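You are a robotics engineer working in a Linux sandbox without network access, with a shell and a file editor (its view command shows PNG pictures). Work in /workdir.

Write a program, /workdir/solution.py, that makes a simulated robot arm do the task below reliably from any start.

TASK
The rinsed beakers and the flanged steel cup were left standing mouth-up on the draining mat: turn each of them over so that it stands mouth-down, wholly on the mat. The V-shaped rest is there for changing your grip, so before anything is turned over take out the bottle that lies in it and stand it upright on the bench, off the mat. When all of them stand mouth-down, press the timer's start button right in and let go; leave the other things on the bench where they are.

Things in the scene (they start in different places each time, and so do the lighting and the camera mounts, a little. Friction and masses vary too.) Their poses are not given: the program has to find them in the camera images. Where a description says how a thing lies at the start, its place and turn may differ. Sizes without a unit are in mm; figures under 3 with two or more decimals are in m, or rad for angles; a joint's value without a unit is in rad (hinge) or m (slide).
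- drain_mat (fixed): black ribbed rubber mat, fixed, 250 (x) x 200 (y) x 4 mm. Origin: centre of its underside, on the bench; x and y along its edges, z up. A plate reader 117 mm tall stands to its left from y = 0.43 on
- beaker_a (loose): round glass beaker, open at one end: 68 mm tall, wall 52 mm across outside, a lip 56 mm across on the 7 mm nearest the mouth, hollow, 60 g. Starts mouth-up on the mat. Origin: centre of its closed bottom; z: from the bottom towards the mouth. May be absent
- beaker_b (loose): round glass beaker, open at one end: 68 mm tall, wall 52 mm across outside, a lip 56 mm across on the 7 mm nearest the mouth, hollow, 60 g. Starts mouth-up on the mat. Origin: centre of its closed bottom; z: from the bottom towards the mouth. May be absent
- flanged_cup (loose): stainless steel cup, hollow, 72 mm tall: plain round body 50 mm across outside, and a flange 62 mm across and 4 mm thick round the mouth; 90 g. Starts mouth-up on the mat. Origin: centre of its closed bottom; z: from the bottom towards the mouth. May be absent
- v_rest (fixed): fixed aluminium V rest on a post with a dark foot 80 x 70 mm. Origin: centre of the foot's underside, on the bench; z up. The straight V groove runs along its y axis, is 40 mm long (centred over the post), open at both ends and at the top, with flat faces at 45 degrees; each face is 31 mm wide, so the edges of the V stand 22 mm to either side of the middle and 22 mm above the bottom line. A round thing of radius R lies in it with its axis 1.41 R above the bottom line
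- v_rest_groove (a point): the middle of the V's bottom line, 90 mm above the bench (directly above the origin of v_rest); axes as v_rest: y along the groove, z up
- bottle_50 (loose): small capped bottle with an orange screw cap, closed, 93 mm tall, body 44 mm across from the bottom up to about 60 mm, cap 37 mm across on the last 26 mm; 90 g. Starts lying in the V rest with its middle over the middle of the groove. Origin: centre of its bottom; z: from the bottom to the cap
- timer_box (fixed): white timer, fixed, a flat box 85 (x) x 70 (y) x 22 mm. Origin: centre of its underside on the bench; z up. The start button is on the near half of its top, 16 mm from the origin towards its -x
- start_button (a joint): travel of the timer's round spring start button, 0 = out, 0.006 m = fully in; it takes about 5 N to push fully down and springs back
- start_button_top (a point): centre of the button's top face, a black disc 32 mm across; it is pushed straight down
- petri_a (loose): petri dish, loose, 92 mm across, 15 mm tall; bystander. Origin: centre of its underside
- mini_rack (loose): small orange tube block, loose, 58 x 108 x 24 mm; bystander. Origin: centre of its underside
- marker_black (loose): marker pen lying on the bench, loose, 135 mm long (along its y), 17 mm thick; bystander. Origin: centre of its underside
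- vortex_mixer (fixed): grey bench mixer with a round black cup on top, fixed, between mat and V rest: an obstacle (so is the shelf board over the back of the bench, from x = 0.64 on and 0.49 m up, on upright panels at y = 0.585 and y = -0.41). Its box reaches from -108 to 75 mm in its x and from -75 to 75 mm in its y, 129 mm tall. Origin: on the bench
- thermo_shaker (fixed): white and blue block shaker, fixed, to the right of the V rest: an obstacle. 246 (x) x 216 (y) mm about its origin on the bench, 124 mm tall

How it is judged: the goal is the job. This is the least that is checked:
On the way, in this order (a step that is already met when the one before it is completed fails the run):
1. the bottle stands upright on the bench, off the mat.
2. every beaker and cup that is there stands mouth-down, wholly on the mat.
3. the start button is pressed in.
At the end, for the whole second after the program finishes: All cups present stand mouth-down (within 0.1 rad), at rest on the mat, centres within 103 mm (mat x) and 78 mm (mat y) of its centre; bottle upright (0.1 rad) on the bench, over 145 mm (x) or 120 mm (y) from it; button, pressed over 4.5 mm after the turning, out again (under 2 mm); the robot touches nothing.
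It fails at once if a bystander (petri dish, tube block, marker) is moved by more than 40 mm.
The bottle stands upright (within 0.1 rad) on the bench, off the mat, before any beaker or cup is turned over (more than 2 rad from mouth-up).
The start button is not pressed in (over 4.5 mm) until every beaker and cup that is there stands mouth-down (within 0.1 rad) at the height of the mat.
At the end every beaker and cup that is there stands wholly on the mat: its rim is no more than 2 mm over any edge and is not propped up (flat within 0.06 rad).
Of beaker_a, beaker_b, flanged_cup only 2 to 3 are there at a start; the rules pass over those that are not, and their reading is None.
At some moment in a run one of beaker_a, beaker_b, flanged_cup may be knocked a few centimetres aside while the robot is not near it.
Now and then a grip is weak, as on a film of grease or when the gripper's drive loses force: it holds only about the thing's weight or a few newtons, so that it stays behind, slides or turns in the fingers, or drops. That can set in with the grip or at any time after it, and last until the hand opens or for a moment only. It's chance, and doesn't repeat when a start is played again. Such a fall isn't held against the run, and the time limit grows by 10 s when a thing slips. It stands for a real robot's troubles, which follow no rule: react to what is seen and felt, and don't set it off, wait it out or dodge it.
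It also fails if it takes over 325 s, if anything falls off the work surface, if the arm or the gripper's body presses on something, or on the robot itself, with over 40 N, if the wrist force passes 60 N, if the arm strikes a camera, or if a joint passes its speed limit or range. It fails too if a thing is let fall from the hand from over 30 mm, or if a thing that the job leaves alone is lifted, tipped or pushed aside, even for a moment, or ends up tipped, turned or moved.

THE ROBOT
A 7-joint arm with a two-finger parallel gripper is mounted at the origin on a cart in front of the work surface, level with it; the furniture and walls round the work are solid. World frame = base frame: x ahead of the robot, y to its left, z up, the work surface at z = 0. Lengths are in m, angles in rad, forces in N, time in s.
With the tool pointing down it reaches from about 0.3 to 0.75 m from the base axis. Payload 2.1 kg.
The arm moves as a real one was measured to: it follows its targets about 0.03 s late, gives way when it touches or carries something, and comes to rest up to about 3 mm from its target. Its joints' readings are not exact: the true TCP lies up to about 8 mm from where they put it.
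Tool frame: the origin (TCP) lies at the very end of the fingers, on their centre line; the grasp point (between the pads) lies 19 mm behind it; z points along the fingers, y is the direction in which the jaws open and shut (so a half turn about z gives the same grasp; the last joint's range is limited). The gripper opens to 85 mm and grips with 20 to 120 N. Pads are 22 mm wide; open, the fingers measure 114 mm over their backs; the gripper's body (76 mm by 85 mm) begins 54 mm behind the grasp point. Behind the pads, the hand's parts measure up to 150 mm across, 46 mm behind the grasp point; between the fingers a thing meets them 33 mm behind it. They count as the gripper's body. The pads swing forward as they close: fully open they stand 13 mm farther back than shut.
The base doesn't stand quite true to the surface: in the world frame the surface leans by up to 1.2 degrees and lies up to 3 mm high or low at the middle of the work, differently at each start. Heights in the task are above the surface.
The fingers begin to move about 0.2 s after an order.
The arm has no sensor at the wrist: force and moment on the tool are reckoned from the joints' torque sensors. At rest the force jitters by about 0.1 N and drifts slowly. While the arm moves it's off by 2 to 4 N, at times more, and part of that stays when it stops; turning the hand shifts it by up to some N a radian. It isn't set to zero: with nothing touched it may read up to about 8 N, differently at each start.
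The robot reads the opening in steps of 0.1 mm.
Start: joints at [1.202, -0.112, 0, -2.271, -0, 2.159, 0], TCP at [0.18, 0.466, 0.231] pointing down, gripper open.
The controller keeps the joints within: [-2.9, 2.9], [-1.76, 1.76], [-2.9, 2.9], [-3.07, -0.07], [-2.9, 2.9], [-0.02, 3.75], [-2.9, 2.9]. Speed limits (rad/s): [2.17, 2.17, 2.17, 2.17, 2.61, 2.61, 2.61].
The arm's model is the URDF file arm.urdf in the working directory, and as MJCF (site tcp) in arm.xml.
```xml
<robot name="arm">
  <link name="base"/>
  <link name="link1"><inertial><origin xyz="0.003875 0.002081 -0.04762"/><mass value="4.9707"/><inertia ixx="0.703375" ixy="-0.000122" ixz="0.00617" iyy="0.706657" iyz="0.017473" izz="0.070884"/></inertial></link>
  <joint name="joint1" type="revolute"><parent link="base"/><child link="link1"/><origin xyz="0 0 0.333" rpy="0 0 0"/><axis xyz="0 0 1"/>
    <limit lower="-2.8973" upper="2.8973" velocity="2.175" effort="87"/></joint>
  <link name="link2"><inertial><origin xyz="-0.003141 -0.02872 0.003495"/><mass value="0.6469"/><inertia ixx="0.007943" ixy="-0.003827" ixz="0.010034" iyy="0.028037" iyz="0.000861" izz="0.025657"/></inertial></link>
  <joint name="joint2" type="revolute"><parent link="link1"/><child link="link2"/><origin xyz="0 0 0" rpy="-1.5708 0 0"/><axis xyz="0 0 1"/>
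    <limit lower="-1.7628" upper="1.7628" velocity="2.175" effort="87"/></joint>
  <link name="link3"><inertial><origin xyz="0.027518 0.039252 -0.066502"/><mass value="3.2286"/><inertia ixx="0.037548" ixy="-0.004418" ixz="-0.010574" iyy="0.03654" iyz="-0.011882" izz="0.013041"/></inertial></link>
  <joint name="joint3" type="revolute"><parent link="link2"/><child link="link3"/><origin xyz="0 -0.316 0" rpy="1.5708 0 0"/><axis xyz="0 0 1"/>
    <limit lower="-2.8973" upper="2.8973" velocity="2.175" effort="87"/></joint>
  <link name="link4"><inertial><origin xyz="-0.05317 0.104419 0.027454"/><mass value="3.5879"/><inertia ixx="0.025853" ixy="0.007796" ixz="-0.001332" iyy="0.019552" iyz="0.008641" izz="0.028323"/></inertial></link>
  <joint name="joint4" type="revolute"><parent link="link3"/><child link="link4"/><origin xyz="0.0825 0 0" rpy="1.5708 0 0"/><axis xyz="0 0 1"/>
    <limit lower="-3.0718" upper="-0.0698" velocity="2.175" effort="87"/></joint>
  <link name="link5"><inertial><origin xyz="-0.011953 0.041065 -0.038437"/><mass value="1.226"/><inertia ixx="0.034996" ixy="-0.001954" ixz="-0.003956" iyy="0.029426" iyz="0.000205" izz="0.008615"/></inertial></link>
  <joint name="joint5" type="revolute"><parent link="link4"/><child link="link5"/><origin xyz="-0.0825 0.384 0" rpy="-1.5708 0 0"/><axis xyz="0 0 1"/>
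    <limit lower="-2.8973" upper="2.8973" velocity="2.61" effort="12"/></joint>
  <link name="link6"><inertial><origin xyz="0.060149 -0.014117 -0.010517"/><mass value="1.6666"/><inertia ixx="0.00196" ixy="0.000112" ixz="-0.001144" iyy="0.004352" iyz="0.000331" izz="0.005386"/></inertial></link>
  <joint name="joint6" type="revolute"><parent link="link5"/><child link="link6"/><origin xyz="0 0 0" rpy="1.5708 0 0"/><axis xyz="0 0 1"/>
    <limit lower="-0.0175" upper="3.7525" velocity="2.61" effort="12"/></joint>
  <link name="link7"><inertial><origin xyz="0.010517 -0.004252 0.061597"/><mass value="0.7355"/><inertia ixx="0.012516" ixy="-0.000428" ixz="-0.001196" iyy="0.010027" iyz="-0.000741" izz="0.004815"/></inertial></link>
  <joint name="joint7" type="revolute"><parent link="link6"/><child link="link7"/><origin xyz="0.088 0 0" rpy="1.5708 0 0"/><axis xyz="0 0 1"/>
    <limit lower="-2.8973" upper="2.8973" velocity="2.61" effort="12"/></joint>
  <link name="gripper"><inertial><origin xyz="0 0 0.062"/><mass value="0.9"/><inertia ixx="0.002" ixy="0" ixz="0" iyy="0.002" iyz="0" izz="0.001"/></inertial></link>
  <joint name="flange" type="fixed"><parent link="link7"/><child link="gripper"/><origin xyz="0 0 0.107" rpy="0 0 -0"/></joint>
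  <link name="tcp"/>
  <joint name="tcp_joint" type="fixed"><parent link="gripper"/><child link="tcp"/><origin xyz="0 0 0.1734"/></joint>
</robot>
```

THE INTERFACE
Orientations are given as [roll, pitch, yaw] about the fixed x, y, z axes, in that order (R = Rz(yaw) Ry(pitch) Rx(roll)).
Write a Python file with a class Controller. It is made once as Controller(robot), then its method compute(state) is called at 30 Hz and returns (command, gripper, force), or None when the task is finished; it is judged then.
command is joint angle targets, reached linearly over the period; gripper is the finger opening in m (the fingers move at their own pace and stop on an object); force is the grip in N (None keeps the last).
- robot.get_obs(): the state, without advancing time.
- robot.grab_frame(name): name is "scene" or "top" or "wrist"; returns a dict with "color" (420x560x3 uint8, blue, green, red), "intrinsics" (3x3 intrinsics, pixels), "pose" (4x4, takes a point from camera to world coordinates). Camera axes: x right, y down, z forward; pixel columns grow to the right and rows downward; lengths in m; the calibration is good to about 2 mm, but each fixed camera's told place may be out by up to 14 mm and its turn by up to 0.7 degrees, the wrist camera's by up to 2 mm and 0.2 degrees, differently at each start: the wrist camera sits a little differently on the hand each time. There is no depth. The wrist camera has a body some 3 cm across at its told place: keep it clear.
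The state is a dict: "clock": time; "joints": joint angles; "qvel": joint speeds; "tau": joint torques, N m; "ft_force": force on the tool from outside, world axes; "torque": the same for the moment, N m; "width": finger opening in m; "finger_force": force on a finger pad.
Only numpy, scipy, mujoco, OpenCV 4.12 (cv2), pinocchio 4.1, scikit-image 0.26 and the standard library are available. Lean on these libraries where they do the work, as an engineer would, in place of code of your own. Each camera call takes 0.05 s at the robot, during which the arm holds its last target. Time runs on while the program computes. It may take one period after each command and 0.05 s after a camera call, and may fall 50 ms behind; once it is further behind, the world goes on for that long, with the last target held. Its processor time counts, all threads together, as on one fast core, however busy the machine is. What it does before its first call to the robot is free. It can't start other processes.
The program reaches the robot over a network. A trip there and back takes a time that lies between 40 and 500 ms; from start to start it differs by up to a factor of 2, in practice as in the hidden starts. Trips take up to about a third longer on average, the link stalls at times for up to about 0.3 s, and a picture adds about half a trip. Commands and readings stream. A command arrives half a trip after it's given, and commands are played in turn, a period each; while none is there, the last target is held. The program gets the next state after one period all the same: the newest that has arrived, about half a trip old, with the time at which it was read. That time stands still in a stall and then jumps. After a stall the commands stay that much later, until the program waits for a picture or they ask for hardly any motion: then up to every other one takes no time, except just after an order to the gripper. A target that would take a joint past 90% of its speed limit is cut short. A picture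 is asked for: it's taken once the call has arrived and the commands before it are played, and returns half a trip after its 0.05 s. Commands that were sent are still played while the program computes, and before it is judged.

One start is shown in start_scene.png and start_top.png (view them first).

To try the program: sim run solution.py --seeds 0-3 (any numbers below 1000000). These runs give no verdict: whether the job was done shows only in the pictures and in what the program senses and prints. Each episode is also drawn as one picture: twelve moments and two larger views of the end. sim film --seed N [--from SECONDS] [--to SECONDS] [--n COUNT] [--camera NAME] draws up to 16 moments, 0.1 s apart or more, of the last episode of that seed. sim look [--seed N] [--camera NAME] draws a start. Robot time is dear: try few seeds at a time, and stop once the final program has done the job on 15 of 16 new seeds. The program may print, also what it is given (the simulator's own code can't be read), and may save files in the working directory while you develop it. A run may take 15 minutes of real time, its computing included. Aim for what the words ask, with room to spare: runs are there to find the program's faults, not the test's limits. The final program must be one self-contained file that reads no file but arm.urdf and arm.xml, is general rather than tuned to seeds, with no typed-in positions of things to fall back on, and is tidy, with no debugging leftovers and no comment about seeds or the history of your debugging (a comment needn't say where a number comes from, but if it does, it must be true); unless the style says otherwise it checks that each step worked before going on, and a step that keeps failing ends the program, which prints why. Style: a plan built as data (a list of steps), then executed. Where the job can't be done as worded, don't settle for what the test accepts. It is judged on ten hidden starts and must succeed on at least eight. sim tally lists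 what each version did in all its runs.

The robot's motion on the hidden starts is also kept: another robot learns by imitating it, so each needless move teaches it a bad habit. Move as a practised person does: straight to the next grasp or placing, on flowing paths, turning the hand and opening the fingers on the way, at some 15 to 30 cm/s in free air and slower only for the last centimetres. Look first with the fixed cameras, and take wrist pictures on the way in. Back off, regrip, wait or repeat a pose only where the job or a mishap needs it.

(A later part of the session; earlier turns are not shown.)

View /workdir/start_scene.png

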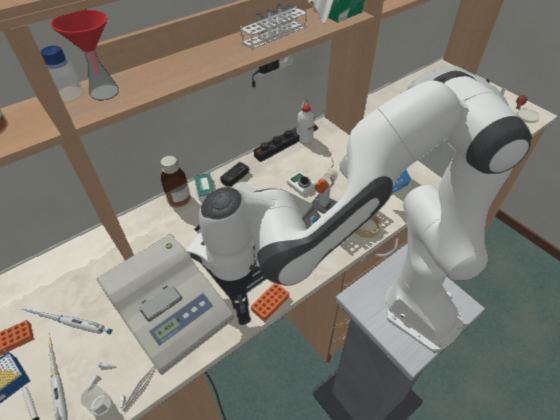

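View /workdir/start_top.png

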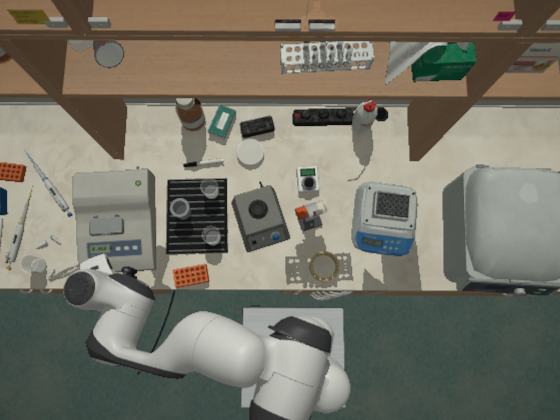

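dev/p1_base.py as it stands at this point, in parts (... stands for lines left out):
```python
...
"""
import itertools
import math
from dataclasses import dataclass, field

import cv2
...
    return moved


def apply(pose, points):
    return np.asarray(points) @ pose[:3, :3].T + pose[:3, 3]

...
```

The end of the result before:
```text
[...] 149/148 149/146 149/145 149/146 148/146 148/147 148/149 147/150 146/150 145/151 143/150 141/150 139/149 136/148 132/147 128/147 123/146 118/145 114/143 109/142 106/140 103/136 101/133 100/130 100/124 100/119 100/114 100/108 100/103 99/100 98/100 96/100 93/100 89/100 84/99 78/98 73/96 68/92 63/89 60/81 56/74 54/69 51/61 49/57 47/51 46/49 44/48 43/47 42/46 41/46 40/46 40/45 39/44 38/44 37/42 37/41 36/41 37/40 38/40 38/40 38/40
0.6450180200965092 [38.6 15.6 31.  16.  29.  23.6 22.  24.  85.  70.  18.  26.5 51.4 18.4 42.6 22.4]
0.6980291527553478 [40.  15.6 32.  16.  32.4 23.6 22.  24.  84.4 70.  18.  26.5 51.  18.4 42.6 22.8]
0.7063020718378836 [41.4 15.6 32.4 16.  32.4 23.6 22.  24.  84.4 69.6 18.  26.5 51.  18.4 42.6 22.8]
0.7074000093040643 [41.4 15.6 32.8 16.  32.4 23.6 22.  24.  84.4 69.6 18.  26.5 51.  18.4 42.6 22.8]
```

```bash
cd /workdir; python3 - <<'E'
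def sub(s,a,b,new):
    i=s.index(a);j=s.index(b,i);return s[:i]+new+s[j:]
s=open('dev/p1_base.py').read()
s=s.replace("from dataclasses import dataclass, field","from collections import Counter\nfrom dataclasses import dataclass, field")
s=s.replace('''def apply(pose''','''def follow(tool, before, after):
    """The tool pose moved along with a round thing that has gone from one pose to another."""
    swing = unit(cross(before[:3, 2], after[:3, 2])) * angle_between(before[:3, 2], after[:3, 2])
    return make_pose(after[:3, 3], swing) @ make_pose(-before[:3, 3]) @ tool


def apply(pose''')
open('dev/p1_base.py','w').write(s)

s=open('dev/p2_fit.py').read()
s=s.replace("per_ring=28, wall_step=4 * MM","per_ring=28, wall_step=5 * MM")
s=sub(s,'    def locate(self','        ranges =','''    def locate(self, outline, prior, spread, search=(), blur=2.0, tries=5):
        """The best fit near the prior. search: (offset's index, range either way, step) to scan first."""
''')
s=sub(s,'        return max((self.refine','\n\n','''        reaches = (2.2 * blur, 1.6 * blur, 3, 2, 2, 1.5)
        return max((self.refine(outline, poses[i], prior, spread, reaches) for i in best), key=lambda fit: fit.score)''')
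s=s.replace("reaches=(5, 4, 3, 2, 2, 1.5)","reaches")
open('dev/p2_fit.py','w').write(s)

s=open('dev/p3_things.py').read()
s=sub(s,'    radius: float ','CAP_RADIUS','''    radius: float       # of its wall, as the fingers and the V meet it
    rim_radius: float   # the widest
    top_grip: tuple     # height above the bottom and radius of what is gripped from the mouth's or cap's side
    middle: float       # height that goes over the middle of the V
    outline: RoundOutline


BEAKER = Kind("beaker", 68 * MM, 24.5 * MM, 28 * MM, (64.5 * MM, 27 * MM), 32 * MM, RoundOutline(
    68 * MM, [(67.6, 28, "NFnf"), (66.5, 26.2, "N"), (63.2, 24.3, "F"), (63.8, 25.5, "n"), (3, 23.7, "NF"),
              (1.8, 25, "Nf"), (0.2, 23.5, "nf")], [(5, 60, 25.5), (6, 60, 23.9)]))
# The steel cup's body looks 50 mm wide, but measures about 60 mm in the fingers and in the V.
STEEL_CUP = Kind("steel cup", 72 * MM, 30 * MM, 31 * MM, (69 * MM, 30 * MM), 36 * MM, RoundOutline(
    72 * MM, [(72, 31, "NFn"), (72, 22, "NF"), (68, 31, "Nn"), (0, 25, "Nnf")], [(2, 66, 25)]))
BOTTLE = Kind("bottle", 93 * MM, 21.5 * MM, 22 * MM, (79 * MM, 18 * MM), 46.5 * MM, RoundOutline(
    93 * MM, [(92.5, 17.8, "NFn"), (67.3, 18.3, "Nn"), (62, 19.7, "Nn"), (3, 19.5, "NFnf")],
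    [(69, 92, 18.5), (6, 56, 22)]))
''')
s=s.replace("CAP_RADIUS = 18.5 * MM\nCAP_GRIP_HEIGHT = 79 * MM\n","")
s=s.replace("slab_lines(80, 70, 0, 5, corner=3)","slab_lines(80, 70, 0, 8, corner=3)")
s=sub(s,'BUTTON_TOP =','MIXER_OUTLINE','''BUTTON_TOP = np.array([-16, 0, 44]) * MM
BUTTON_TRAVEL = 6 * MM
TIMER_OUTLINE = JoinedOutline(
    (StraightOutline(slab_lines(84.5, 69.5, 18, 18, corner=6), step=8), np.eye(4)),
    (StraightOutline(slab_lines(26.5, 51, 23, 23) + slab_lines(18.4, 42.6, 23, 23)), make_pose((22.8 * MM, 0, 0))),
    (RoundOutline(0, [(42, 15.6, "F"), (32.6, 16, "N"), (32.4, 23.6, "NF"), (22, 24, "N")], []),
     make_pose((-16 * MM, 0, 0))))
''')
s=s.replace('''    place: str = "mat"          # "mat", "bench", "rest" or "hand"
    home: np.ndarray = field(default_factory=lambda: np.zeros(3))   # where it stood, in the mat's frame
''','''    place: str      # "mat", "bench", "rest", "hand" or "lost"
    home: np.ndarray = field(default_factory=lambda: np.zeros(3))   # where it stood, in the mat's frame
''')
s=s.replace('''    def free_room(self):''','''    def changes(self, earlier):
        """The points at which this map differs from an earlier one, as a thing the size of a cup would make it."""
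        now, then = (cv2.GaussianBlur(m.color.astype(np.float32), (0, 0), 0.8) ** 2 / 255 for m in (self, earlier))
        exposure = np.median(now[self.reachable] / (then[self.reachable] + 0.1), axis=0)
        differs = np.abs(now - then * exposure).max(-1) > 5
        cover = cv2.GaussianBlur(differs.astype(np.float32), (0, 0), 16 * MM / self.CELL)
        peaks = (cover > 0.15) & (cover >= ndimage.maximum_filter(cover, round(60 * MM / self.CELL)))
        return self.points[peaks & (self.x > 0.19)]

    def free_room(self):''')
open('dev/p3_things.py','w').write(s)

s=open('dev/p4_arm.py').read()
s=sub(s,'JOINT_LOW =','JOINT_SPEED','''JOINT_LOW = np.array([-2.8, -1.65, -2.8, -3.0, -2.8, 0.8, -2.86])
JOINT_HIGH = np.array([2.8, 1.65, 2.8, -0.4, 2.8, 3.68, 2.86])
''')
s=s.replace("SAFE = 9 * MM       # the least clearance that is planned with\n","")
s=s.replace('"timer": ((0, 0, 0.017), (0.0425, 0.035, 0.017))','"timer": ((0, 0, 0.022), (0.0425, 0.035, 0.022))')
s=s.replace("end_speed + 4.5 *","end_speed + 3.8 *").replace("np.hanning(13 if times[-1] > 0.9 else 9)","np.hanning(15 if times[-1] > 0.9 else 13)").replace("over a third of a second","over some 0.4 s")
s=s.replace('''    def near_misses(''','''    def hides(self, joints, eye, point):
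        """Whether the arm is in, or near, the line of sight from eye to point."""
        tool = self.tool_pose(joints)
        corners = np.vstack([self.bare_data.xpos[1:], tool[:3, 3] - 0.06 * tool[:3, 2]])
        spine = np.linspace(corners[:-1], corners[1:], 6).reshape(-1, 3)
        return np.linalg.norm(np.cross(spine - eye, unit(point - eye)), axis=1).min() < 0.135

    def near_misses(''')
open('dev/p4_arm.py','w').write(s)
E
cat > dev/p5_plan.py <<'E'

# ---------------------------------------------------------------------------------------------
# Where everything is
# ---------------------------------------------------------------------------------------------

GOOD_FIT = 0.25     # scores of wrist fits: enough to confirm what was expected,
SURE_FIT = 0.34     # and enough to believe something else


def stands(pose):
    return abs(pose[2, 2]) > np.cos(20 * DEG)


def lying_pose(kind, point, support, azimuth):
    """The pose of a thing that lies under the point on the x-y plane of `support`; its x axis is vertical."""
    local = apply(np.linalg.inv(support), point)
    return support @ pose_from_axes((*local[:2], kind.radius + MM), heading(azimuth), heading(azimuth + np.pi / 2))


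class Scene:
    """What is believed of the fixed and the loose things, kept up to date from pictures."""

    def __init__(self, arm, top_view):
        self.arm = arm
        self.bench_map = BenchMap(top_view)
        self.room = self.bench_map.free_room()
        self.as_mapped = find_fixtures(self.bench_map)
        self.fixtures = dict(self.as_mapped, bench=np.eye(4))
        self.cups = find_cups(self.bench_map, self.fixtures["mat"])
        if not 2 <= len(self.cups) <= 3:
            raise StepFailed(f"{len(self.cups)} cups are seen on the mat, not 2 or 3")
        self.bottle = Thing(BOTTLE, self.fixtures["rest"] @ in_groove(BOTTLE, 1), "rest")
        self.things = [self.bottle, *self.cups]
        self.calibration = Calibration(arm, self.as_mapped)
        self.observe(top_view, "mat", MAT_BORDER)
        self.observe(top_view, "rest")
        self.observe(top_view, "timer")

    # -- fixed things ---------------------------------------------------------------------------

    def observe(self, view, name, outline=None):
        """Learns from a fixture in the picture; the loose things move along with what they rest on."""
        calibration, before = self.calibration, self.fixtures
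        rest = FULL_REST_OUTLINE if self.bottle.as_found else REST_OUTLINE
        if not calibration.observe(view, name, outline or {"mat": MAT_OUTLINE, "rest": rest, "timer": TIMER_OUTLINE}[name]):
            return False
        self.fixtures = {fixed: calibration.fixture(fixed, calibration.errors) for fixed in calibration.FIXTURES}
        self.fixtures["bench"] = calibration.bench(calibration.errors)
        for fixed in ("mixer", "shaker"):
            mapped = self.as_mapped[fixed]
            self.fixtures[fixed] = make_pose(self.from_map(mapped[:3, 3]), UP * azimuth_of(mapped[:3, 0]))
        for thing in self.things:
            if thing.place in before:
                thing.pose = self.fixtures[thing.place] @ np.linalg.inv(before[thing.place]) @ thing.pose
        return True

    def from_map(self, point, height=0.0):
        """The point at that height above the bench which the top camera sees where its map has `point`."""
        view, bench = self.bench_map.view, self.fixtures["bench"]
        camera = self.calibration.camera(view, self.calibration.errors)
        eye, ray = camera[:3, 3], apply(camera @ np.linalg.inv(view.told_pose), point) - camera[:3, 3]
        return eye + ray * (height + (bench[:3, 3] - eye) @ bench[:3, 2]) / (ray @ bench[:3, 2])

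    def room_at(self, point):
        """The distance from the point to anything that was not bare bench at the start."""
        return self.room[self.bench_map.cell(2 * point - self.from_map(point))]

    def mat_margin(self, point):
        """How far the point lies inside the mat's edges."""
        return np.min(MAT_SIZE[:2] / 2 - np.abs(apply(np.linalg.inv(self.fixtures["mat"]), point)[:2]))

    def support_at(self, point):
        """The place, and the pose of the surface, on which a thing over the point would come to rest."""
        for name, half_size, height in (("mixer", (0.07, 0.062), 0.09), ("shaker", (0.1, 0.1), 0.095)):
            if np.all(np.abs(apply(np.linalg.inv(self.fixtures[name]), point)[:2]) < half_size):
                return "bench", shifted(self.fixtures["bench"], height * UP)
        return ("mat", mat_top(self.fixtures["mat"])) if self.mat_margin(point) > 0 else ("bench", self.fixtures["bench"])

    # -- loose things ---------------------------------------------------------------------------

    def is_done(self, thing):
        if thing.kind is BOTTLE:
            return (thing.place == "bench" and thing.axis[2] > np.cos(6 * DEG) and thing.position[2] < 75 * MM
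                    and self.mat_margin(thing.position) < -28 * MM)
        return (thing.place == "mat" and thing.axis[2] < -np.cos(6 * DEG)
                and self.mat_margin(thing.position) > thing.kind.rim_radius + 1 * MM)

    def waiting_cups(self):
        return [cup for cup in self.cups if cup.place in ("mat", "bench") and cup.axis[2] > 0 and stands(cup.pose)]

    def fit_in_rest(self, view, kind, near, span):
        """The fit of a thing that lies in the V the same way round as the pose `near`, within span of it."""
        rest = self.fixtures["rest"]
        prior = rest @ in_groove(kind, np.sign(near[:3, 2] @ rest[:3, 1]))
        prior = shifted(prior, prior[:3, 2] * ((near[:3, 3] - prior[:3, 3]) @ prior[:3, 2]))
        return view.locate(kind.outline, prior, spread_of((1.5, 2.5, 8), (1, 1.5, 1)),
                           [(0, 3 * MM, 3 * MM), (1, 6 * MM, 1.5 * MM), (2, span, 1.5 * MM)], tries=8)

    def fit_near(self, view, thing, span):
        """The fit of a thing that rests as it is believed to, within span of where it is believed to be."""
        kind = thing.kind
        if thing.place == "rest":
            return self.fit_in_rest(view, kind, thing.pose, min(span, 16 * MM))
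        step, blur = (3 * MM, 3.0) if span > 20 * MM else (1.5 * MM, 2.0)
        if stands(thing.pose):
            support = self.support_at(thing.position)[1]
            prior = standing_pose(kind, thing.position, support, thing.axis[2] > 0)
            height = 2.5 if thing.place == "mat" else 6
            return view.locate(kind.outline, prior, spread_of((30, 30, height), (1, 1, 1)),
                               [(0, span, step), (1, span, step)], blur, tries=8)
        prior, span = pose_from_axes(thing.position, thing.axis, cross(UP, thing.axis)), min(span, 24 * MM)
        return view.locate(kind.outline, prior, spread_of((3, 20, 20), (10, 3, 1)),
                           [(1, span, step), (2, span, step), (3, 10 * DEG, 5 * DEG)], blur, tries=8)

    def identify(self, view, thing, point):
        """Looks for the thing near the point in every way that it can rest, and notes what is found.
        Returns whether it was found."""
        kind, (_, support), span = thing.kind, self.support_at(point), 42 * MM
        fits = [view.locate(kind.outline, standing_pose(kind, point, support, up), spread_of((40, 40, 4), (4, 4, 1)),
                            [(0, span, 3 * MM), (1, span, 3 * MM)], blur=3.0, tries=8) for up in (True, False)]
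        lying = view.locate(kind.outline, lying_pose(kind, point, support, 0), spread_of((4, 40, 40), (500, 500, 500)),
                            [(1, span, 4 * MM), (2, span, 4 * MM), (3, 180 * DEG, 10 * DEG)], blur=3.5, tries=14)
        for sense in (1, -1):       # a glass's ends look much alike, so both ways round get a close look
            prior = lying_pose(kind, lying.pose[:3, 3], support, azimuth_of(sense * lying.pose[:3, 2]))
            fits.append(view.locate(kind.outline, prior, spread_of((4, 10, 10), (6, 5, 1)),
                                    [(1, 3 * MM, 1.5 * MM), (2, 12 * MM, 1.5 * MM), (3, 4 * DEG, 4 * DEG)], tries=8))
        found = [(fit, self.support_at(fit.pose[:3, 3])[0]) for fit in fits]
        rest = self.fixtures["rest"]
        if math.dist(point[:2], rest[:2, 3]) < 70 * MM:
            found += [(self.fit_in_rest(view, kind, rest @ in_groove(kind, sense), 25 * MM), "rest") for sense in (1, -1)]
        others = [other.position for other in self.things if other is not thing and other.place != "lost"]
        found = [(fit, place) for fit, place in found
                 if fit.score > SURE_FIT and all(math.dist(fit.pose[:3, 3], other) > 40 * MM for other in others)]
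        if found:
            fit, thing.place = max(found, key=lambda option: option[0].score)
            thing.pose = fit.pose
        return bool(found)

    def check_from_above(self, view, joints):
        """Follows cups that have been knocked aside, as far as the arm does not hide them."""
        spots = None
        for cup in self.cups:
            if cup.place != "mat" or not stands(cup.pose) or self.arm.hides(joints, view.eye, cup.position):
                continue
            if spots is None:
                spots = [self.from_map(spot, 38 * MM)
                         for spot in BenchMap(view).spots_on_mat(self.as_mapped["mat"])]
                view.place(self.calibration.camera(view, self.calibration.errors))
            spot = min(spots, key=lambda spot: math.dist(spot, cup.position), default=None)
            if spot is None or math.dist(spot, cup.position) > 75 * MM:
                cup.place = "lost"
            elif math.dist(spot, cup.position) > 9 * MM:
                prior = standing_pose(cup.kind, spot, mat_top(self.fixtures["mat"]), cup.axis[2] > 0)
                fit = view.locate(cup.kind.outline, prior, FLAT, [(0, 12 * MM, 2 * MM), (1, 12 * MM, 2 * MM)], 0.6, 2)
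                if math.dist(fit.pose[:3, 3], cup.position) > 8 * MM:
                    cup.pose = fit.pose

    def places_to_search(self, view, thing):
        """Points at which a top picture, taken with the arm as at the start, shows something that is not
        accounted for; those nearest to where the thing was lost come first."""
        bench_map = BenchMap(view)
        points = [self.from_map(spot, 38 * MM) for spot in bench_map.spots_on_mat(self.as_mapped["mat"])]
        for change in bench_map.changes(self.bench_map):
            high = self.from_map(change, 120 * MM)
            raised = self.support_at(high)[1][2, 3] > 50 * MM or math.dist(high[:2], self.fixtures["rest"][:2, 3]) < 40 * MM
            point = high if raised else self.from_map(change, 25 * MM)
            if self.mat_margin(point) < 20 * MM:
                points.append(point)
        others = [other.position for other in self.things if other.place != "lost"]
        points = [point for point in points if all(math.dist(point, other) > 42 * MM for other in others)]
        return sorted(points, key=lambda point: math.dist(point[:2], thing.position[:2]))


# ---------------------------------------------------------------------------------------------
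# Choosing grips and places
# ---------------------------------------------------------------------------------------------

PAD_OVERLAP = 9.5 * MM      # how far the pads' corners pass the axis on a wall: short of the edges of the V
RIM_DEPTH = 13 * MM         # how far the pads' ends pass a rim that they hold
CARRY_HEIGHT = 170 * MM     # the hand must be able to rise to this on its way to or from any reach
CLEARANCES = (9 * MM, 3 * MM)   # the least that is planned with: as a rule, and when there is no other way


@dataclass(frozen=True)
class Goal:
    name: str
    place: str
    upward: int     # whether the thing's mouth or cap is to point up (1), down (-1) or sideways (0)


ON_BENCH = Goal("upright on the bench", "bench", 1)
IN_REST = Goal("into the V rest", "rest", 0)
TURNED = Goal("mouth-down on the mat", "mat", -1)
PUT_BACK = Goal("back on the mat", "mat", 1)


@dataclass(eq=False)
class Reach:
    """A tool pose at which the fingers close or open, and the pose from which it is approached."""
    tool: np.ndarray
    hover: np.ndarray
    cost: float = 0.0
    clearance: float = FAR
    joints: np.ndarray = None   # at the hover pose


def grip_pose(kind, slant, side):
    """The tool's pose in the thing's frame: the hand comes from +x, `slant` away from the thing's +z.
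    For side = 1 the wrist camera is on the hand's +z side."""
    sin, cos = np.sin(slant), np.cos(slant)
    depth = (PAD_OVERLAP - PAD_HALF_WIDTH * abs(cos)) / sin
    if slant > 95 * DEG:
        height, radius = (14 * MM if kind is BOTTLE else kind.length / 2 - 6 * MM), kind.radius
    else:
        height, radius = kind.top_grip
        depth = depth + 1.5 * MM if kind is BOTTLE else RIM_DEPTH
    forward = -np.array([sin, 0, cos])
    tcp = UP * (height - kind.length / 2) + (depth + pad_setback(2 * radius)) * forward
    return pose_from_axes(tcp, forward, (0, -side, 0))


def grip_slants(thing, goal):
    """Slants in degrees of the grips to try: the usual ones, and those for a tight spot. The slant
    is the hand's tilt on the upright thing, and a quarter turn less on the lying one."""
    if goal is TURNED:
        return (143, 135, 151), (143, 135, 151, 127, 119)
    if goal is ON_BENCH:
        return (45,), (45, 35, 55, 63)
    if not stands(thing.pose):
        return (75, 105), (60, 90, 120)
    return ((36, 44), (36, 44, 28, 52)) if thing.axis[2] > 0 else ((136, 144), (128, 152))


def grip_opening(kind):
    return 2 * kind.rim_radius + 16 * MM


def effort(start, end):
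    """About how long the arm takes from one posture to another."""
    return np.linalg.norm((end - start) * (1.3, 1.0, 1.0, 0.8, 0.5, 0.5, 0.55))


def crowding(clearance):
    return 2.0 * max(0.0, 1 - clearance / (28 * MM)) ** 2


class Planner:
    """Picks, among the grips and places that are free, those that take the least motion."""

    def __init__(self, arm, scene):
        self.arm, self.scene = arm, scene

    def arrange(self, without=None, opening=OPEN, load=None, touching=()):
        things = [thing for thing in self.scene.things if thing is not without and thing.place not in ("hand", "lost")]
        self.arm.arrange(self.scene.fixtures, things, opening, load, touching)

    def arrange_for_grip(self, thing):
        self.arrange(thing, grip_opening(thing.kind), touching=("rest" if thing.place == "rest" else "bench",))

    def arrange_for_put(self, thing, held, goal):
        self.arrange(thing, grip_opening(thing.kind), (thing.kind, held), ("rest" if goal is IN_REST else "bench",))

    def screened(self, reaches, least):
        """Those of the reaches at which the hand is clear, with their cost raised where it is tight."""
        free = []
        for reach in reaches:
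            reach.clearance = self.arm.clearance(reach.tool)
            if reach.clearance >= least:
                reach.joints = self.arm.rough_joints(reach.hover)
                x, y, _ = reach.hover[:3, 3] - WRIST_LENGTH * reach.hover[:3, 2]
                # The wrist is best kept away from the shelf and from the robot's own column.
                reach.cost += crowding(reach.clearance) + 6 * max(0, x - 0.55) + 8 * max(0, 0.36 - math.hypot(x, y))
                free.append(reach)
        return free

    def reachable(self, reach, least):
        """Whether the whole arm can make the reach; if so its joints are made exact."""
        hover = self.arm.solve(reach.hover) if abs(reach.joints[6]) < JOINT_HIGH[6] else None
        if hover is None:
            return False
        raised = shifted(reach.hover, max(0, CARRY_HEIGHT - reach.hover[2, 3]) * UP)
        there, above = self.arm.solve(reach.tool, hover), self.arm.solve(raised, hover)
        if there is None or above is None:
            return False
        if min(np.minimum(joints - JOINT_LOW, JOINT_HIGH - joints).min() for joints in (hover, there)) < 0.13:
            return False
        reach.joints = hover
        return all(self.arm.clearance(joints=joints) >= least for joints in (above, hover, (hover + there) / 2, there))

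    def easiest(self, reaches, joints, least):
        """The cheapest of the reaches that can be made from the posture, or None."""
        options = sorted(self.screened(reaches, least), key=lambda reach: reach.cost + effort(joints, reach.joints))
        return next((reach for reach in options[:60] if self.reachable(reach, least)), None)

    # -- grips ----------------------------------------------------------------------------------

    def grips(self, thing, slant, side, step=10):
        """Reaches that take hold of the thing at that slant."""
        grip = grip_pose(thing.kind, slant * DEG, side)
        if stands(thing.pose):
            back, rise = (50 * MM, 10 * MM) if slant < 90 else (55 * MM, 30 * MM)
            sides = [(heading(azimuth), 0) for azimuth in np.arange(0, 360, step) * DEG]
        else:
            back, rise = 38 * MM, 27 * MM
            rolls = [0] if thing.place == "rest" else np.array([0, -14, 14]) * DEG
            sides = [(make_pose(turn=thing.axis * roll)[:3, 2], 3 * abs(roll)) for roll in rolls]
        reaches = []
        for outward, cost in sides:
            tool = pose_from_axes(thing.position, thing.axis, cross(thing.axis, outward)) @ grip
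            if thing.place == "bench":      # keep the fingers off the low things that lie about
                tips = apply(tool, [(0, end * (grip_opening(thing.kind) / 2 + 4 * MM), 0) for end in (-1, 1)])
                cost += 60 * sum(max(0, 15 * MM - self.scene.room_at(tip * (1, 1, 0))) for tip in tips)
            reaches.append(Reach(tool, shifted(tool, rise * UP - back * tool[:3, 2]), cost))
        return reaches

    def roomiest_grips(self, cup):
        """The best few grips on a cup that stands mouth-up."""
        self.arrange_for_grip(cup)
        grips = self.screened(self.grips(cup, grip_slants(cup, IN_REST)[0][0], 1, step=15), CLEARANCES[1])
        return sorted(grips, key=lambda grip: grip.cost)[:8]

    # -- places ---------------------------------------------------------------------------------

    def mat_spots(self, cup):
        """(point, cost) on the mat: away from its edges and from the others, and leaving room to grip
        those that are still to be turned."""
        scene, mat = self.scene, mat_top(self.scene.fixtures["mat"])
        others = [other.position for other in scene.things if other is not cup and other.place == "mat"]
        spots = []
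        for x, y in itertools.product(np.linspace(-82, 82, 9) * MM, np.linspace(-56, 56, 5) * MM):
            point = apply(mat, (x, y, 0))
            gap = min((math.dist(point[:2], other[:2]) for other in others), default=1)
            if gap > 76 * MM:
                margin = scene.mat_margin(point) - cup.kind.rim_radius
                spots.append([point, 2 * math.dist((x, y), cup.home[:2]) + 20 * max(0, 110 * MM - gap)
                              + 15 * max(0, 35 * MM - margin)])
        before = cup.pose, cup.place
        for other in scene.waiting_cups():
            if other is not cup:
                cup.place = "hand"
                grips = self.roomiest_grips(other)
                cup.place = "mat"
                for spot in spots:
                    cup.pose = standing_pose(cup.kind, spot[0], mat)
                    self.arrange_for_grip(other)
                    spot[1] += 1.5 * min((grip.cost - crowding(grip.clearance) + crowding(self.arm.clearance(grip.tool))
                                          for grip in grips), default=0)
        cup.pose, cup.place = before
        return sorted(spots, key=lambda spot: spot[1])

    def bench_spots(self, near):
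        """(point, cost) on bare bench, well off the mat and out of the way of the V rest."""
        scene = self.scene
        points, room = scene.bench_map.points[::4, ::4].reshape(-1, 3), scene.room[::4, ::4].ravel()
        off_mat = (np.abs(apply(np.linalg.inv(scene.as_mapped["mat"]), points))[:, :2] - MAT_SIZE[:2] / 2).max(1)
        off_rest = np.linalg.norm(points - scene.as_mapped["rest"][:3, 3], axis=1)
        usable = (scene.bench_map.reachable[::4, ::4].ravel() & (points[:, 0] < 0.68)
                  & (room > 33 * MM) & (off_mat > 70 * MM) & (off_rest > 85 * MM))
        cost = (3 * np.linalg.norm(points - near, axis=1) + 60 * np.maximum(0, 52 * MM - room)
                + 10 * np.maximum(0, 130 * MM - off_rest))
        chosen = []
        for i in sorted(np.flatnonzero(usable), key=cost.__getitem__):
            if len(chosen) < 14 and all(math.dist(points[i], points[j]) > 45 * MM for j in chosen):
                chosen.append(i)
        return [(scene.from_map(points[i]), cost[i]) for i in chosen]

    def spots(self, thing, goal):
        """Where the thing may be stood in the end, the best places first."""
        if thing.kind is BOTTLE:
            return self.bench_spots(thing.position)
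        if goal is PUT_BACK and self.scene.mat_margin(thing.position) > thing.kind.rim_radius:
            below = standing_pose(thing.kind, thing.position, mat_top(self.scene.fixtures["mat"]))
            return [(apply(below, -UP * thing.kind.length / 2), -1.0), *self.mat_spots(thing)]
        return self.mat_spots(thing)

    def puts(self, thing, held, goal, spots):
        """Reaches that bring the thing, held at that pose in the tool frame, to the goal."""
        kind, grip = thing.kind, np.linalg.inv(held)
        # Turn the thing's frame about its axis so that the hand comes from +x.
        outward = cross(grip[:3, 1], UP)
        grip = make_pose(turn=-UP * azimuth_of(outward * np.sign(-outward @ grip[:3, 2]))) @ grip
        up = self.scene.fixtures["bench"][:3, 2]
        if goal is IN_REST:
            lying = [self.scene.fixtures["rest"] @ in_groove(kind, sense) for sense in (-1, 1)]
            poses = [(pose_from_axes(pose[:3, 3], pose[:3, 2], cross(pose[:3, 2], up)) @ make_pose(turn=UP * roll),
                      1.5 * abs(roll)) for pose in lying for roll in (0, -11 * DEG, 11 * DEG)]
        else:
            axis = goal.upward * up
            poses = [(pose_from_axes(point + up * kind.length / 2, axis, cross(axis, heading(azimuth))), cost)
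                     for point, cost in spots for azimuth in np.arange(0, 360, 20) * DEG]
        rise = UP * (42 * MM if goal is IN_REST else 50 * MM)
        tools = [(pose @ grip, cost) for pose, cost in poses]
        return [Reach(tool, shifted(tool, rise), cost) for tool, cost in tools if tool[2, 2] < -np.cos(72 * DEG)]

    # -- choices --------------------------------------------------------------------------------

    def transfers(self, thing, goal, slants, spots, least):
        """(cost, grip, put, the thing's pose in the tool frame) for each way to bring the thing to the goal."""
        found = []
        for slant, side in itertools.product(slants, (1, -1)):
            self.arrange_for_grip(thing)
            grips = self.screened(self.grips(thing, slant, side), least)
            if grips:
                held = np.linalg.inv(grip_pose(thing.kind, slant * DEG, side))
                self.arrange_for_put(thing, held, goal)
                puts = self.screened(self.puts(thing, held, goal, spots), least)
                found += [(grip.cost + put.cost + effort(grip.joints, put.joints), grip, put, held)
                          for grip in grips for put in puts]
        return found

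    def regrips(self, thing, sense, spots):
        """For the thing laid in the V rest that way round: each grip, and the cost of going on from it."""
        before, goal = (thing.pose, thing.place), ON_BENCH if thing.kind is BOTTLE else TURNED
        thing.pose, thing.place = self.scene.fixtures["rest"] @ in_groove(thing.kind, sense), "rest"
        costs = {}
        for cost, grip, _, _ in self.transfers(thing, goal, grip_slants(thing, goal)[0], spots, CLEARANCES[0]):
            costs[grip] = min(cost, costs.get(grip, cost))
        self.arrange_for_grip(thing)
        thing.pose, thing.place = before
        return [(grip, cost) for grip, cost in costs.items() if self.reachable(grip, CLEARANCES[0])]

    def choose_grip(self, thing, goal, joints):
        """The grip from which the thing gets to the goal, and on from there, most easily; or None."""
        spots = self.spots(thing, goal)
        regrips = {sense: self.regrips(thing, sense, spots[:2]) for sense in (-1, 1)} if goal is IN_REST else None

        def total(way):
            cost, grip, put, held = way
            if regrips:
                sense = 1 if (put.tool @ held)[:3, 2] @ self.scene.fixtures["rest"][:3, 1] > 0 else -1
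                cost += min((effort(put.joints, regrip.joints) + onward for regrip, onward in regrips[sense]), default=10)
            return cost + effort(joints, grip.joints)

        for slants, most, least in zip(grip_slants(thing, goal), (6, 16), CLEARANCES):
            known = {}
            for _, grip, put, held in sorted(self.transfers(thing, goal, slants, spots[:most], least), key=total):
                if grip not in known:
                    self.arrange_for_grip(thing)
                    known[grip] = self.reachable(grip, least)
                if known[grip] and put not in known:
                    self.arrange_for_put(thing, held, goal)
                    known[put] = self.reachable(put, least)
                if known[grip] and known[put]:
                    return grip
        return None

    def choose_put(self, thing, held, goal, joints):
        """The easiest reach that brings the held thing to the goal, or None."""
        spots = [] if goal is IN_REST else self.spots(thing, goal)
        self.arrange_for_put(thing, held, goal)
        for most, least in zip((8, 30), CLEARANCES):
            put = self.easiest(self.puts(thing, held, goal, spots[:most]), joints, least)
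            if put:
                return put
        return None

    def choose_pointing(self, point, distances, tilts, opening, joints, touching=()):
        """The easiest reach whose tool and hover poses point at the point from the two distances."""
        self.arrange(opening=opening, touching=touching)
        reaches = []
        for tilt, azimuth in itertools.product(tilts, np.arange(0, 360, 20) * DEG):
            forward = -np.cos(tilt) * UP - np.sin(tilt) * heading(azimuth)
            for jaws in (heading(azimuth + np.pi / 2), heading(azimuth - np.pi / 2)):
                poses = [pose_from_axes(point - distance * forward, forward, jaws) for distance in distances]
                reaches.append(Reach(*poses, cost=3 * abs(tilt)))
        for least in CLEARANCES:
            reach = self.easiest(reaches, joints, least)
            if reach:
                return reach
        return None

E
python3 - <<'E'
s=open('/workdir/dev/p3_things.py').read()
s=s.replace("def observe(self, view, name, outline, least_score):","def observe(self, view, name, outline):").replace("if fit.score < least_score:","if fit.score < 0.22:")
s=s.replace('''in the mat's frame

''','''in the mat's frame
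    as_found: bool = True       # not yet touched

''')
s=s.replace('''        """Where things stand on the mat: the bright patches that are left when the ribs are taken out."""''','''        """The map's points at which things stand on the mat: what is bright when the ribs are taken out."""''')
s=s.replace("        return [self.view.on_plane(self.view.project(point), 25 * MM) for point in self.points[peaks]]","        return self.points[peaks]")
s=s.replace('''    for spot in bench_map.spots_on_mat(mat):
''','''    for point in bench_map.spots_on_mat(mat):
        spot = bench_map.view.on_plane(bench_map.view.project(point), 25 * MM)
''')
open('/workdir/dev/p3_things.py','w').write(s)
E
cat > dev/p6_ctl.py <<'E'

# ---------------------------------------------------------------------------------------------
# The job
# ---------------------------------------------------------------------------------------------

GRIP_FORCE = 35
CREEP_SPEED = 0.022     # for the last millimetres before a touch
BUMP_FORCE = 18         # well above the errors of the force reading while the arm moves
TRIES = 5               # failures of one kind of step on one thing that end the program
TIME_LIMIT = 310


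@dataclass
class Step:
    action: str         # the Controller's method: "pick", "put", "find", "press" or "inspect"
    thing: Thing = None
    goal: Goal = None
    grip: Reach = None  # for a pick: chosen ahead, while the fingers open at the end of the step before

    def __str__(self):
        return " ".join(filter(None, (self.action, self.thing and self.thing.kind.name,
                                      self.goal and f"({self.goal.name})")))


@dataclass
class Load:
    """What is in the fingers."""
    thing: Thing
    held: np.ndarray    # its pose in the tool frame
    goal: Goal
    origin: tuple       # the pose and place that it was taken from
    width: float = None     # of the fingers on it
    slips: int = 0


class Controller:
    def __init__(self, robot):
        self.robot = robot
        self.arm = Arm()
        self.scene = self.planner = self.state = self.load = None
        self.camera_to_tool = None  # the tool's pose in the wrist camera's frame, as told
        self.start_joints = None
        self.target = None          # the joints last commanded
        self.opening = OPEN         # the opening last commanded
        self.way_out = []           # shifts of the tool by which the next move must begin
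        self.pressed = False
        self.plan = []
        self.job = self.run()

    def compute(self, state):
        self.state = state
        self.target = next(self.job, None)
        return None if self.target is None else (self.target, self.opening, GRIP_FORCE)

    # -- the plan -------------------------------------------------------------------------------

    def make_plan(self):
        """The steps that are left, given where everything is believed to be."""
        scene = self.scene
        if self.load:
            first = [Step("put", self.load.thing, self.load.goal)]
        else:
            lost = [thing for thing in scene.things if thing.place == "lost"]
            if lost:
                return [Step("find", lost[0])]
            first = []
        waiting = scene.waiting_cups()

        def urgency(thing):
            """What is in the hand, then what is in the V, then the bottle, then the cups with most room."""
            tightness = 0
            if thing in waiting:
                tightness = min((grip.cost for grip in self.planner.roomiest_grips(thing)), default=9)
            return thing.place != "hand", thing.place != "rest", thing.kind is not BOTTLE, thing in waiting, tightness

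        moves = []
        for thing in sorted((thing for thing in scene.things if thing.place != "lost"), key=urgency):
            last = ON_BENCH if thing.kind is BOTTLE else TURNED
            if thing.place == "hand":
                moves += [(thing, last)] * (self.load.goal is IN_REST)
            elif not scene.is_done(thing):
                upside_down = stands(thing.pose) and thing.axis[2] * last.upward < 0
                moves += [(thing, IN_REST)] * int(upside_down) + [(thing, last)]
        return (first + [Step(action, *move) for move in moves for action in ("pick", "put")]
                + [Step("press")] * (not self.pressed) + [Step("inspect")])

    def run(self):
        """Carries out the plan. When a step fails, the plan is made anew from what is then known."""
        self.start_joints = self.target = np.array(self.state["joints"], float)
        failures = Counter()
        try:
            self.camera_to_tool = np.linalg.inv(self.robot.grab_frame("wrist")["pose"]) @ self.tool
            self.scene = Scene(self.arm, View(self.robot.grab_frame("top")))
            self.planner = Planner(self.arm, self.scene)
            self.plan = self.make_plan()
            while self.plan:
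                step = self.plan.pop(0)
                if self.state["clock"] > TIME_LIMIT:
                    raise StepFailed(f"the time is up before {step}")
                try:
                    yield from getattr(self, step.action)(step)
                except StepFailed as failure:
                    failures[step.action, step.thing] += 1
                    if failures[step.action, step.thing] == TRIES:
                        raise StepFailed(f"{step} has failed {TRIES} times, the last time because {failure}")
                    print(f"{step}: {failure}")
                    self.plan = self.make_plan()
            print("Done: the bottle is upright, the cups are mouth-down on the mat and the button was pressed.")
        except StepFailed as failure:
            print(f"Stopped: {failure}")

    # -- sensing --------------------------------------------------------------------------------

    @property
    def tool(self):
        return self.arm.tool_pose(self.state["joints"])

    def picture(self, camera):
        view = View(self.robot.grab_frame(camera))
        self.state = self.robot.get_obs()
        return view

    def look(self):
        """A wrist picture with the fingers left out."""
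        view, calibration = self.picture("wrist"), self.scene.calibration
        view.joints = np.array(self.state["joints"], float)
        view.place(calibration.camera(view, calibration.errors))
        for corners in finger_corners(self.state["width"]):
            view.hide(apply(self.tool_in(view), corners))
        return view

    def tool_in(self, view):
        """The tool's pose when the wrist picture was taken."""
        calibration = self.scene.calibration
        return calibration.hand_error(view.joints, calibration.errors) @ view.told_pose @ self.camera_to_tool

    def sight(self, thing, span):
        """Locates a resting thing, and what it rests on, in a wrist picture."""
        scene, view = self.scene, self.look()
        if thing.place != "bench":
            scene.observe(view, thing.place)
        fit = scene.fit_near(view, thing, span)
        if fit.score < 1.3 * SURE_FIT and thing.as_found and thing.kind is not BOTTLE:
            other = Thing(BEAKER if thing.kind is STEEL_CUP else STEEL_CUP, thing.pose, thing.place)
            other_fit = scene.fit_near(view, other, span)
            if other_fit.score > max(SURE_FIT, 1.3 * fit.score):
                thing.kind, thing.pose = other.kind, other_fit.pose
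                raise StepFailed(f"it is a {thing.kind.name}")
        if fit.score > SURE_FIT or (fit.score > GOOD_FIT and math.dist(fit.pose[:3, 3], thing.position) < 10 * MM):
            thing.pose = fit.pose
            return
        if not scene.identify(view, thing, thing.position):
            thing.place = "lost"
        raise StepFailed("it is not resting where and how it was expected to")

    def sight_load(self, view, slipped):
        """Measures how the load sits in the fingers. Returns whether it could be made out."""
        load, tool = self.load, self.tool_in(view)
        # The search turns the thing about the point at which it is pinched.
        pose, kind = tool @ load.held, load.thing.kind
        along = (apply(tool, -UP * 12 * MM) - pose[:3, 3]) @ pose[:3, 2]
        pinch = pose_from_axes(pose[:3, 3] + along * pose[:3, 2], pose[:3, 2], tool[:3, 1])
        to_middle = make_pose(-UP * along)
        outline = JoinedOutline((kind.outline, to_middle))
        fit = view.locate(outline, pinch, spread_of((2.5, 1.5, 2.5), (2, 2.5, 1)), tries=10, blur=2.5, search=[
            (0, 4 * MM, 2 * MM), (2, 4 * MM, 2 * MM), (3, 4 * DEG, 2 * DEG), (4, 4 * DEG, 2 * DEG)])
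        if slipped or fit.score < SURE_FIT:
            wide = view.locate(outline, pinch, spread_of((10, 2, 10), (15, 60, 30)), tries=25, blur=5.0, search=[
                (0, 15 * MM, 5 * MM), (2, 15 * MM, 5 * MM), (3, 14 * DEG, 7 * DEG), (4, 105 * DEG, 7 * DEG)])
            wide = view.locate(outline, wide.pose, spread_of((6, 2, 6), (6, 6, 1)), tries=10, blur=2.5, search=[
                (0, 4 * MM, 2 * MM), (2, 4 * MM, 2 * MM), (3, 4 * DEG, 2 * DEG), (4, 6 * DEG, 3 * DEG)])
            if wide.score > max(GOOD_FIT, fit.score) + 0.05:
                fit = wide
        if fit.score < GOOD_FIT:
            return False
        load.thing.pose = fit.pose @ to_middle
        load.held = np.linalg.inv(tool) @ load.thing.pose
        view.hide(view.trace(outline, fit.pose[None])[0][0])
        return True

    def grip_is_firm(self):
        return self.state["finger_force"] > 0.6 * GRIP_FORCE

    def load_slips(self):
        return bool(self.load) and not (self.grip_is_firm() and abs(self.state["width"] - self.load.width) < 0.6 * MM)

    # -- moving ---------------------------------------------------------------------------------

    def route_to(self, joints, opening):
        """Joint targets from here to a hover pose, for fingers that are at most that far open."""
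        self.planner.arrange(opening=max(opening, self.opening), load=self.load and (self.load.thing.kind, self.load.held))
        tool = self.arm.tool_pose(self.target)
        leaving = self.arm.through(self.target, [shifted(tool, offset) for offset in self.way_out])
        return self.arm.timed(self.arm.route(leaving, joints), slow_start=bool(self.way_out))

    def travel(self, targets, opening, when=0.35, bump=BUMP_FORCE):
        """Follows the targets and orders the opening when that share of them is done. Stops early if the
        load slips, and returns whether it got to the end. Backs off and fails if the hand bumps."""
        at_rest = np.array(self.state["ft_force"])
        for i, target in enumerate(targets):
            if i == int(when * len(targets)):
                self.opening = opening
            if i == min(15, len(targets) - 1):
                self.way_out = []
            yield target
            if np.linalg.norm(self.state["ft_force"] - at_rest) > bump:
                yield from self.arm.timed(targets[max(0, i - 16):i + 1][::-1]) if i else ()
                raise StepFailed("the hand has met something on its way")
            if self.load_slips():
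                for ahead in (0.85, 1.5, 2.0, 2.3, 2.45, 2.5):
                    yield np.array([np.interp(i + ahead, range(len(targets)), joint) for joint in targets.T])
                return False
        yield self.target
        return True

    def lower(self, tool, above, below, felt):
        """Goes down to the tool pose, slowly from `above` it to at most `below` it, until
        felt(the upward forces so far) or a bump. Returns whether it ended on a touch."""
        start = max(above, min(above + 18 * MM, self.arm.tool_pose(self.target)[2, 3] - tool[2, 3]))
        controls = self.arm.through(self.target, [shifted(tool, height * UP) for height in (start, above, -below)])
        targets = self.arm.timed(self.arm.curve(controls), end_speed=CREEP_SPEED, slow_length=above + below)
        at_rest, forces = self.state["ft_force"][2], []
        for target in [*targets, *[targets[-1]] * 4]:
            yield target
            forces.append(self.state["ft_force"][2] - at_rest)
            if forces[-1] > 0.7 * BUMP_FORCE or (self.tool[2, 3] < tool[2, 3] + above + 3 * MM and felt(forces)):
                # The targets have run ahead of the news of the touch: take most of that back.
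                eased = self.arm.tool_pose(self.target)
                eased[2, 3] = max(eased[2, 3], self.tool[2, 3] - 1.5 * MM)
                yield from np.linspace(*self.arm.through(self.target, [eased]), 4)[1:]
                return True
        return False

    def await_fingers(self):
        """Waits until the fingers have reached their opening or have stopped on something."""
        start, widths = self.state["clock"], {}
        while self.state["clock"] < start + 1.6:
            width = widths[self.state["clock"]] = self.state["width"]
            still = len(widths) > 2 and np.ptp(list(widths.values())[-3:]) < 0.4 * MM
            if abs(width - self.opening) < 2 * MM or (still and width > self.opening and self.grip_is_firm()):
                return
            yield self.target

    def let_go(self, pose, place):
        """Orders the fingers open, notes where the load is left, and how the hand is to get clear of it."""
        thing, forward = self.load.thing, self.arm.tool_pose(self.target)[:3, 2]
        thing.pose, thing.place, self.load = pose, place, None
        self.opening = grip_opening(thing.kind)
        self.way_out = [12 * MM * UP - 16 * MM * forward, 34 * MM * UP - 36 * MM * forward]
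        yield self.target

    def check_load(self):
        """Fails if the fingers have closed on nothing."""
        if self.state["width"] < 22 * MM:
            pose, place = self.load.origin
            here = self.tool @ self.load.held
            left_behind = math.dist(here[:3, 3], pose[:3, 3]) < 70 * MM
            yield from self.let_go(*((pose, place) if left_behind else (here, "lost")))
            self.way_out = [15 * MM * UP]
            raise StepFailed("it has stayed behind" if left_behind else "it has dropped from the fingers")

    # -- the steps ------------------------------------------------------------------------------

    def pick(self, step):
        """Goes to the thing, locates it on the way in, and closes the fingers on it."""
        thing, planner = step.thing, self.planner
        grip = step.grip or planner.choose_grip(thing, step.goal, self.target)
        if grip is None:
            if step.goal is IN_REST or any(other.place == "rest" for other in self.scene.things):
                raise StepFailed("there is no free grip on it")
            self.plan[:1] = [Step(action, thing, goal) for goal in (IN_REST, step.goal) for action in ("pick", "put")]
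            return
        opening, before = grip_opening(thing.kind), thing.pose
        yield from self.travel(self.route_to(grip.joints, opening), opening)
        self.sight(thing, 48 * MM)
        tool, hover = (follow(pose, before, thing.pose) for pose in (grip.tool, grip.hover))
        planner.arrange_for_grip(thing)
        if self.arm.clearance(tool) < min(grip.clearance, CLEARANCES[0]) - 5 * MM:
            raise StepFailed("it has been moved to where this grip is not free")
        way_in = [shifted(tool, 4 * MM * UP - 22 * MM * tool[:3, 2]), tool]
        if math.dist(hover[:3, 3], self.tool[:3, 3]) > 12 * MM:
            way_in[:0] = [hover, hover]
        targets = self.arm.timed(self.arm.curve(self.arm.through(self.target, way_in)), end_speed=0.05)
        # The fingers start late, so they get their order a little before the hand arrives.
        yield from self.travel(targets[:-5], opening, bump=12)
        self.opening = 0.0
        yield from targets[-5:]
        self.load = Load(thing, np.linalg.inv(tool) @ thing.pose, step.goal, (thing.pose, thing.place))
        thing.place, thing.as_found = "hand", False
        self.way_out = [22 * MM * UP, 45 * MM * UP]

    def put(self, step):
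        """Carries the load to its goal, or to wherever it can go if it has slipped, and sets it down."""
        scene, load, thing = self.scene, self.load, step.thing
        if load.width is None and load.origin[1] == "rest" and thing.kind is not BOTTLE:
            scene.check_from_above(self.picture("top"), self.target)    # while the fingers close
        put = self.choose_put()
        targets = self.route_to(put.joints, 2 * thing.kind.rim_radius)
        if load.width is None:
            yield from self.await_fingers()
            yield from self.check_load()
            if not self.grip_is_firm():
                yield from self.let_go(*load.origin)
                yield from self.await_fingers()
                raise StepFailed("the grip on it is weak")
        load.width = self.state["width"]
        while True:
            arrived = yield from self.travel(targets, 0.0)
            wanted = np.linalg.inv(scene.fixtures[load.goal.place]) @ put.tool @ load.held
            expected, view = load.held, self.look()
            yield from self.check_load()
            seen = self.sight_load(view, not arrived)
            self.state = self.robot.get_obs()
            yield from self.check_load()
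            slipped = (math.dist(load.held[:3, 3], expected[:3, 3]) > 9 * MM
                       or angle_between(load.held[:3, 2], expected[:3, 2]) > 9 * DEG)
            if arrived and not slipped:
                if load.goal is not ON_BENCH:
                    scene.observe(view, load.goal.place)
                tool = follow(put.tool, put.tool @ load.held, scene.fixtures[load.goal.place] @ wanted)
                break
            load.slips += slipped or not self.grip_is_firm()
            load.width = self.state["width"]
            print(f"{step}: it has {'moved' if slipped else 'been felt to slip'} in the fingers")
            put = self.choose_put()
            tool, offset = put.tool, offset_of(self.tool, put.tool)
            nearly_over = math.dist(self.tool[:2, 3], tool[:2, 3]) < 15 * MM and np.linalg.norm(offset[3:]) < 15 * DEG
            if nearly_over and self.tool[2, 3] < put.hover[2, 3] + 15 * MM:
                break
            targets = self.route_to(put.joints, 2 * thing.kind.rim_radius)
        yield from self.set_down(tool, sure=seen)
        if load.goal is not step.goal:
            raise StepFailed(f"it had to be put {load.goal.name} instead")

    def choose_put(self):
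        """The reach for putting the load down. A load that the fingers cannot turn, or that keeps
        slipping, gets the goal that is nearest to how it hangs."""
        load, thing = self.load, self.load.thing
        thing.pose = self.arm.tool_pose(self.target) @ load.held
        goals = [ON_BENCH] if thing.kind is BOTTLE else [TURNED, PUT_BACK]
        if all(other.place != "rest" for other in self.scene.things):
            goals.insert(1, IN_REST)
        if load.width is not None and (load.slips > 1 or not self.grip_is_firm()):
            goals.sort(key=lambda goal: abs(np.arcsin(goal.upward) - np.arcsin(thing.axis[2])))
        else:
            goals.sort(key=lambda goal: goal is not load.goal)
        for goal in goals:
            put = self.planner.choose_put(thing, load.held, goal, self.target)
            if put:
                load.goal = goal
                return put
        raise StepFailed("there is no free place for it")

    def set_down(self, tool, sure):
        """Lowers the load until it touches, lets go, and checks that it stands."""
        thing, goal = self.load.thing, self.load.goal
        above, below = {"rest": (4 * MM, 4 * MM), "mat": (5 * MM, 14 * MM), "bench": (7 * MM, 16 * MM)}[goal.place]
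        touched = yield from self.lower(tool, above if sure else 20 * MM, below,
                                        lambda forces: forces[-1] - np.median(forces[-14:]) > 3.5)
        if self.tool[2, 3] > tool[2, 3] + 24 * MM:
            self.way_out = [20 * MM * UP]
            raise StepFailed("it has met something on the way down")
        yield from self.let_go(self.tool @ self.load.held, goal.place)
        coming = self.plan[0]
        if goal is IN_REST and thing.kind is not BOTTLE:
            self.scene.check_from_above(self.picture("top"), self.target)
        if coming.action == "pick" and coming.thing.place != "lost":
            coming.grip = self.planner.choose_grip(coming.thing, coming.goal, self.target)
        yield from self.await_fingers()
        if goal is not IN_REST:     # what lies in the V is looked at on the way to the next grip
            self.sight(thing, 9 * MM)
            if goal is not PUT_BACK and not self.scene.is_done(thing):
                raise StepFailed(f"it does not stand {goal.name}" + ("" if touched else "; no touch was felt"))
        if any(other.place == "lost" for other in self.scene.things):
            raise StepFailed("a cup is no longer where it stood")

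    def find(self, step):
        """Takes the arm out of the top camera's way, and then looks closely at whatever has changed."""
        yield from self.travel(self.route_to(self.start_joints, OPEN), OPEN)
        yield from [self.target] * 6
        view = self.picture("top")
        for point in self.scene.places_to_search(view, step.thing)[:6]:
            reach = self.planner.choose_pointing(point, (0.125, 0.125), (0, 25 * DEG, 45 * DEG), OPEN, self.target)
            if reach:
                yield from self.travel(self.route_to(reach.joints, OPEN), OPEN)
                if self.scene.identify(self.look(), step.thing, point):
                    self.plan = self.make_plan()
                    return
        raise StepFailed("it is nowhere to be seen")

    def inspect(self, _step=None):
        """Checks from above that no cup has been knocked off its place on the mat."""
        self.scene.check_from_above(self.picture("top"), self.target)
        for thing in self.scene.things:
            if not self.scene.is_done(thing):
                raise StepFailed(f"the {thing.kind.name} is no longer where it was put")
        yield self.target

    def press(self, _step):
        """Pushes the button with the closed fingers until it is felt to stop, and lets go."""
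        scene = self.scene
        reach = self.planner.choose_pointing(apply(scene.fixtures["timer"], BUTTON_TOP), (0, 55 * MM),
                                             (0, 8 * DEG, 16 * DEG), 0.0, self.target, ("timer",))
        if reach is None:
            raise StepFailed("the button cannot be reached")
        yield from self.travel(self.route_to(reach.joints, 0.0), 0.0)
        yield from self.inspect()
        if not scene.observe(self.look(), "timer"):
            raise StepFailed("the timer is not to be seen")
        tool = shifted(reach.tool, apply(scene.fixtures["timer"], BUTTON_TOP) - reach.tool[:3, 3])
        stopped = yield from self.lower(tool, 2 * MM, BUTTON_TRAVEL + 12 * MM, lambda forces: min(forces[-3:]) > 9)
        depth = tool[2, 3] - self.tool[2, 3]
        clear = shifted(tool, -40 * MM * tool[:3, 2])
        yield from self.arm.timed(self.arm.curve(self.arm.through(self.target, [clear])), slow_start=True)
        if not stopped or abs(depth - BUTTON_TRAVEL) > 4.5 * MM:
            raise StepFailed(f"the button's stop was not felt where it should be, but {depth / MM:.1f} mm down")
        self.pressed = True
E
python3 - <<'E'
s=open('/workdir/dev/shim.py').read()
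s=s.replace("names.get(id(outline), '?')","names.get(id(outline), names.get(id(getattr(outline, 'parts', [[0]])[0][0]), '?'))")
s=s.replace("pose=fit.pose,","pose=fit.pose if id(outline) in names else fit.pose @ outline.parts[0][1],").replace("prior=prior,","prior=prior if id(outline) in names else prior @ outline.parts[0][1],").replace("names = {id(v): n for n, v in globals().items() if n.endswith('_OUTLINE')}","names = {id(v): n for n, v in globals().items() if n.endswith(('_OUTLINE', '_BORDER'))}")
s=s.replace("('pick', 'put', 'press', 'inspect', 'find', 'set_down')","('pick', 'put', 'press', 'find')")
s=s.replace("_print('calib', s.scene.calibration.errors[:22]*1e3); ","_print('touch', *_TOUCH); ")
s=s.replace("class Controller(_Real):","""_TOUCH = []
_lower = _Real.lower
def _lw(self, tool, *a):
    r = yield from _lower(self, tool, *a); _TOUCH.append('%s%+.1f' % ('T' if r else 'n', (self.tool[2, 3] - tool[2, 3]) * 1e3)); return r
_Real.lower = _lw
class Controller(_Real):""")
open('/workdir/dev/shim.py','w').write(s)
E
dev/run.sh 3-6
```

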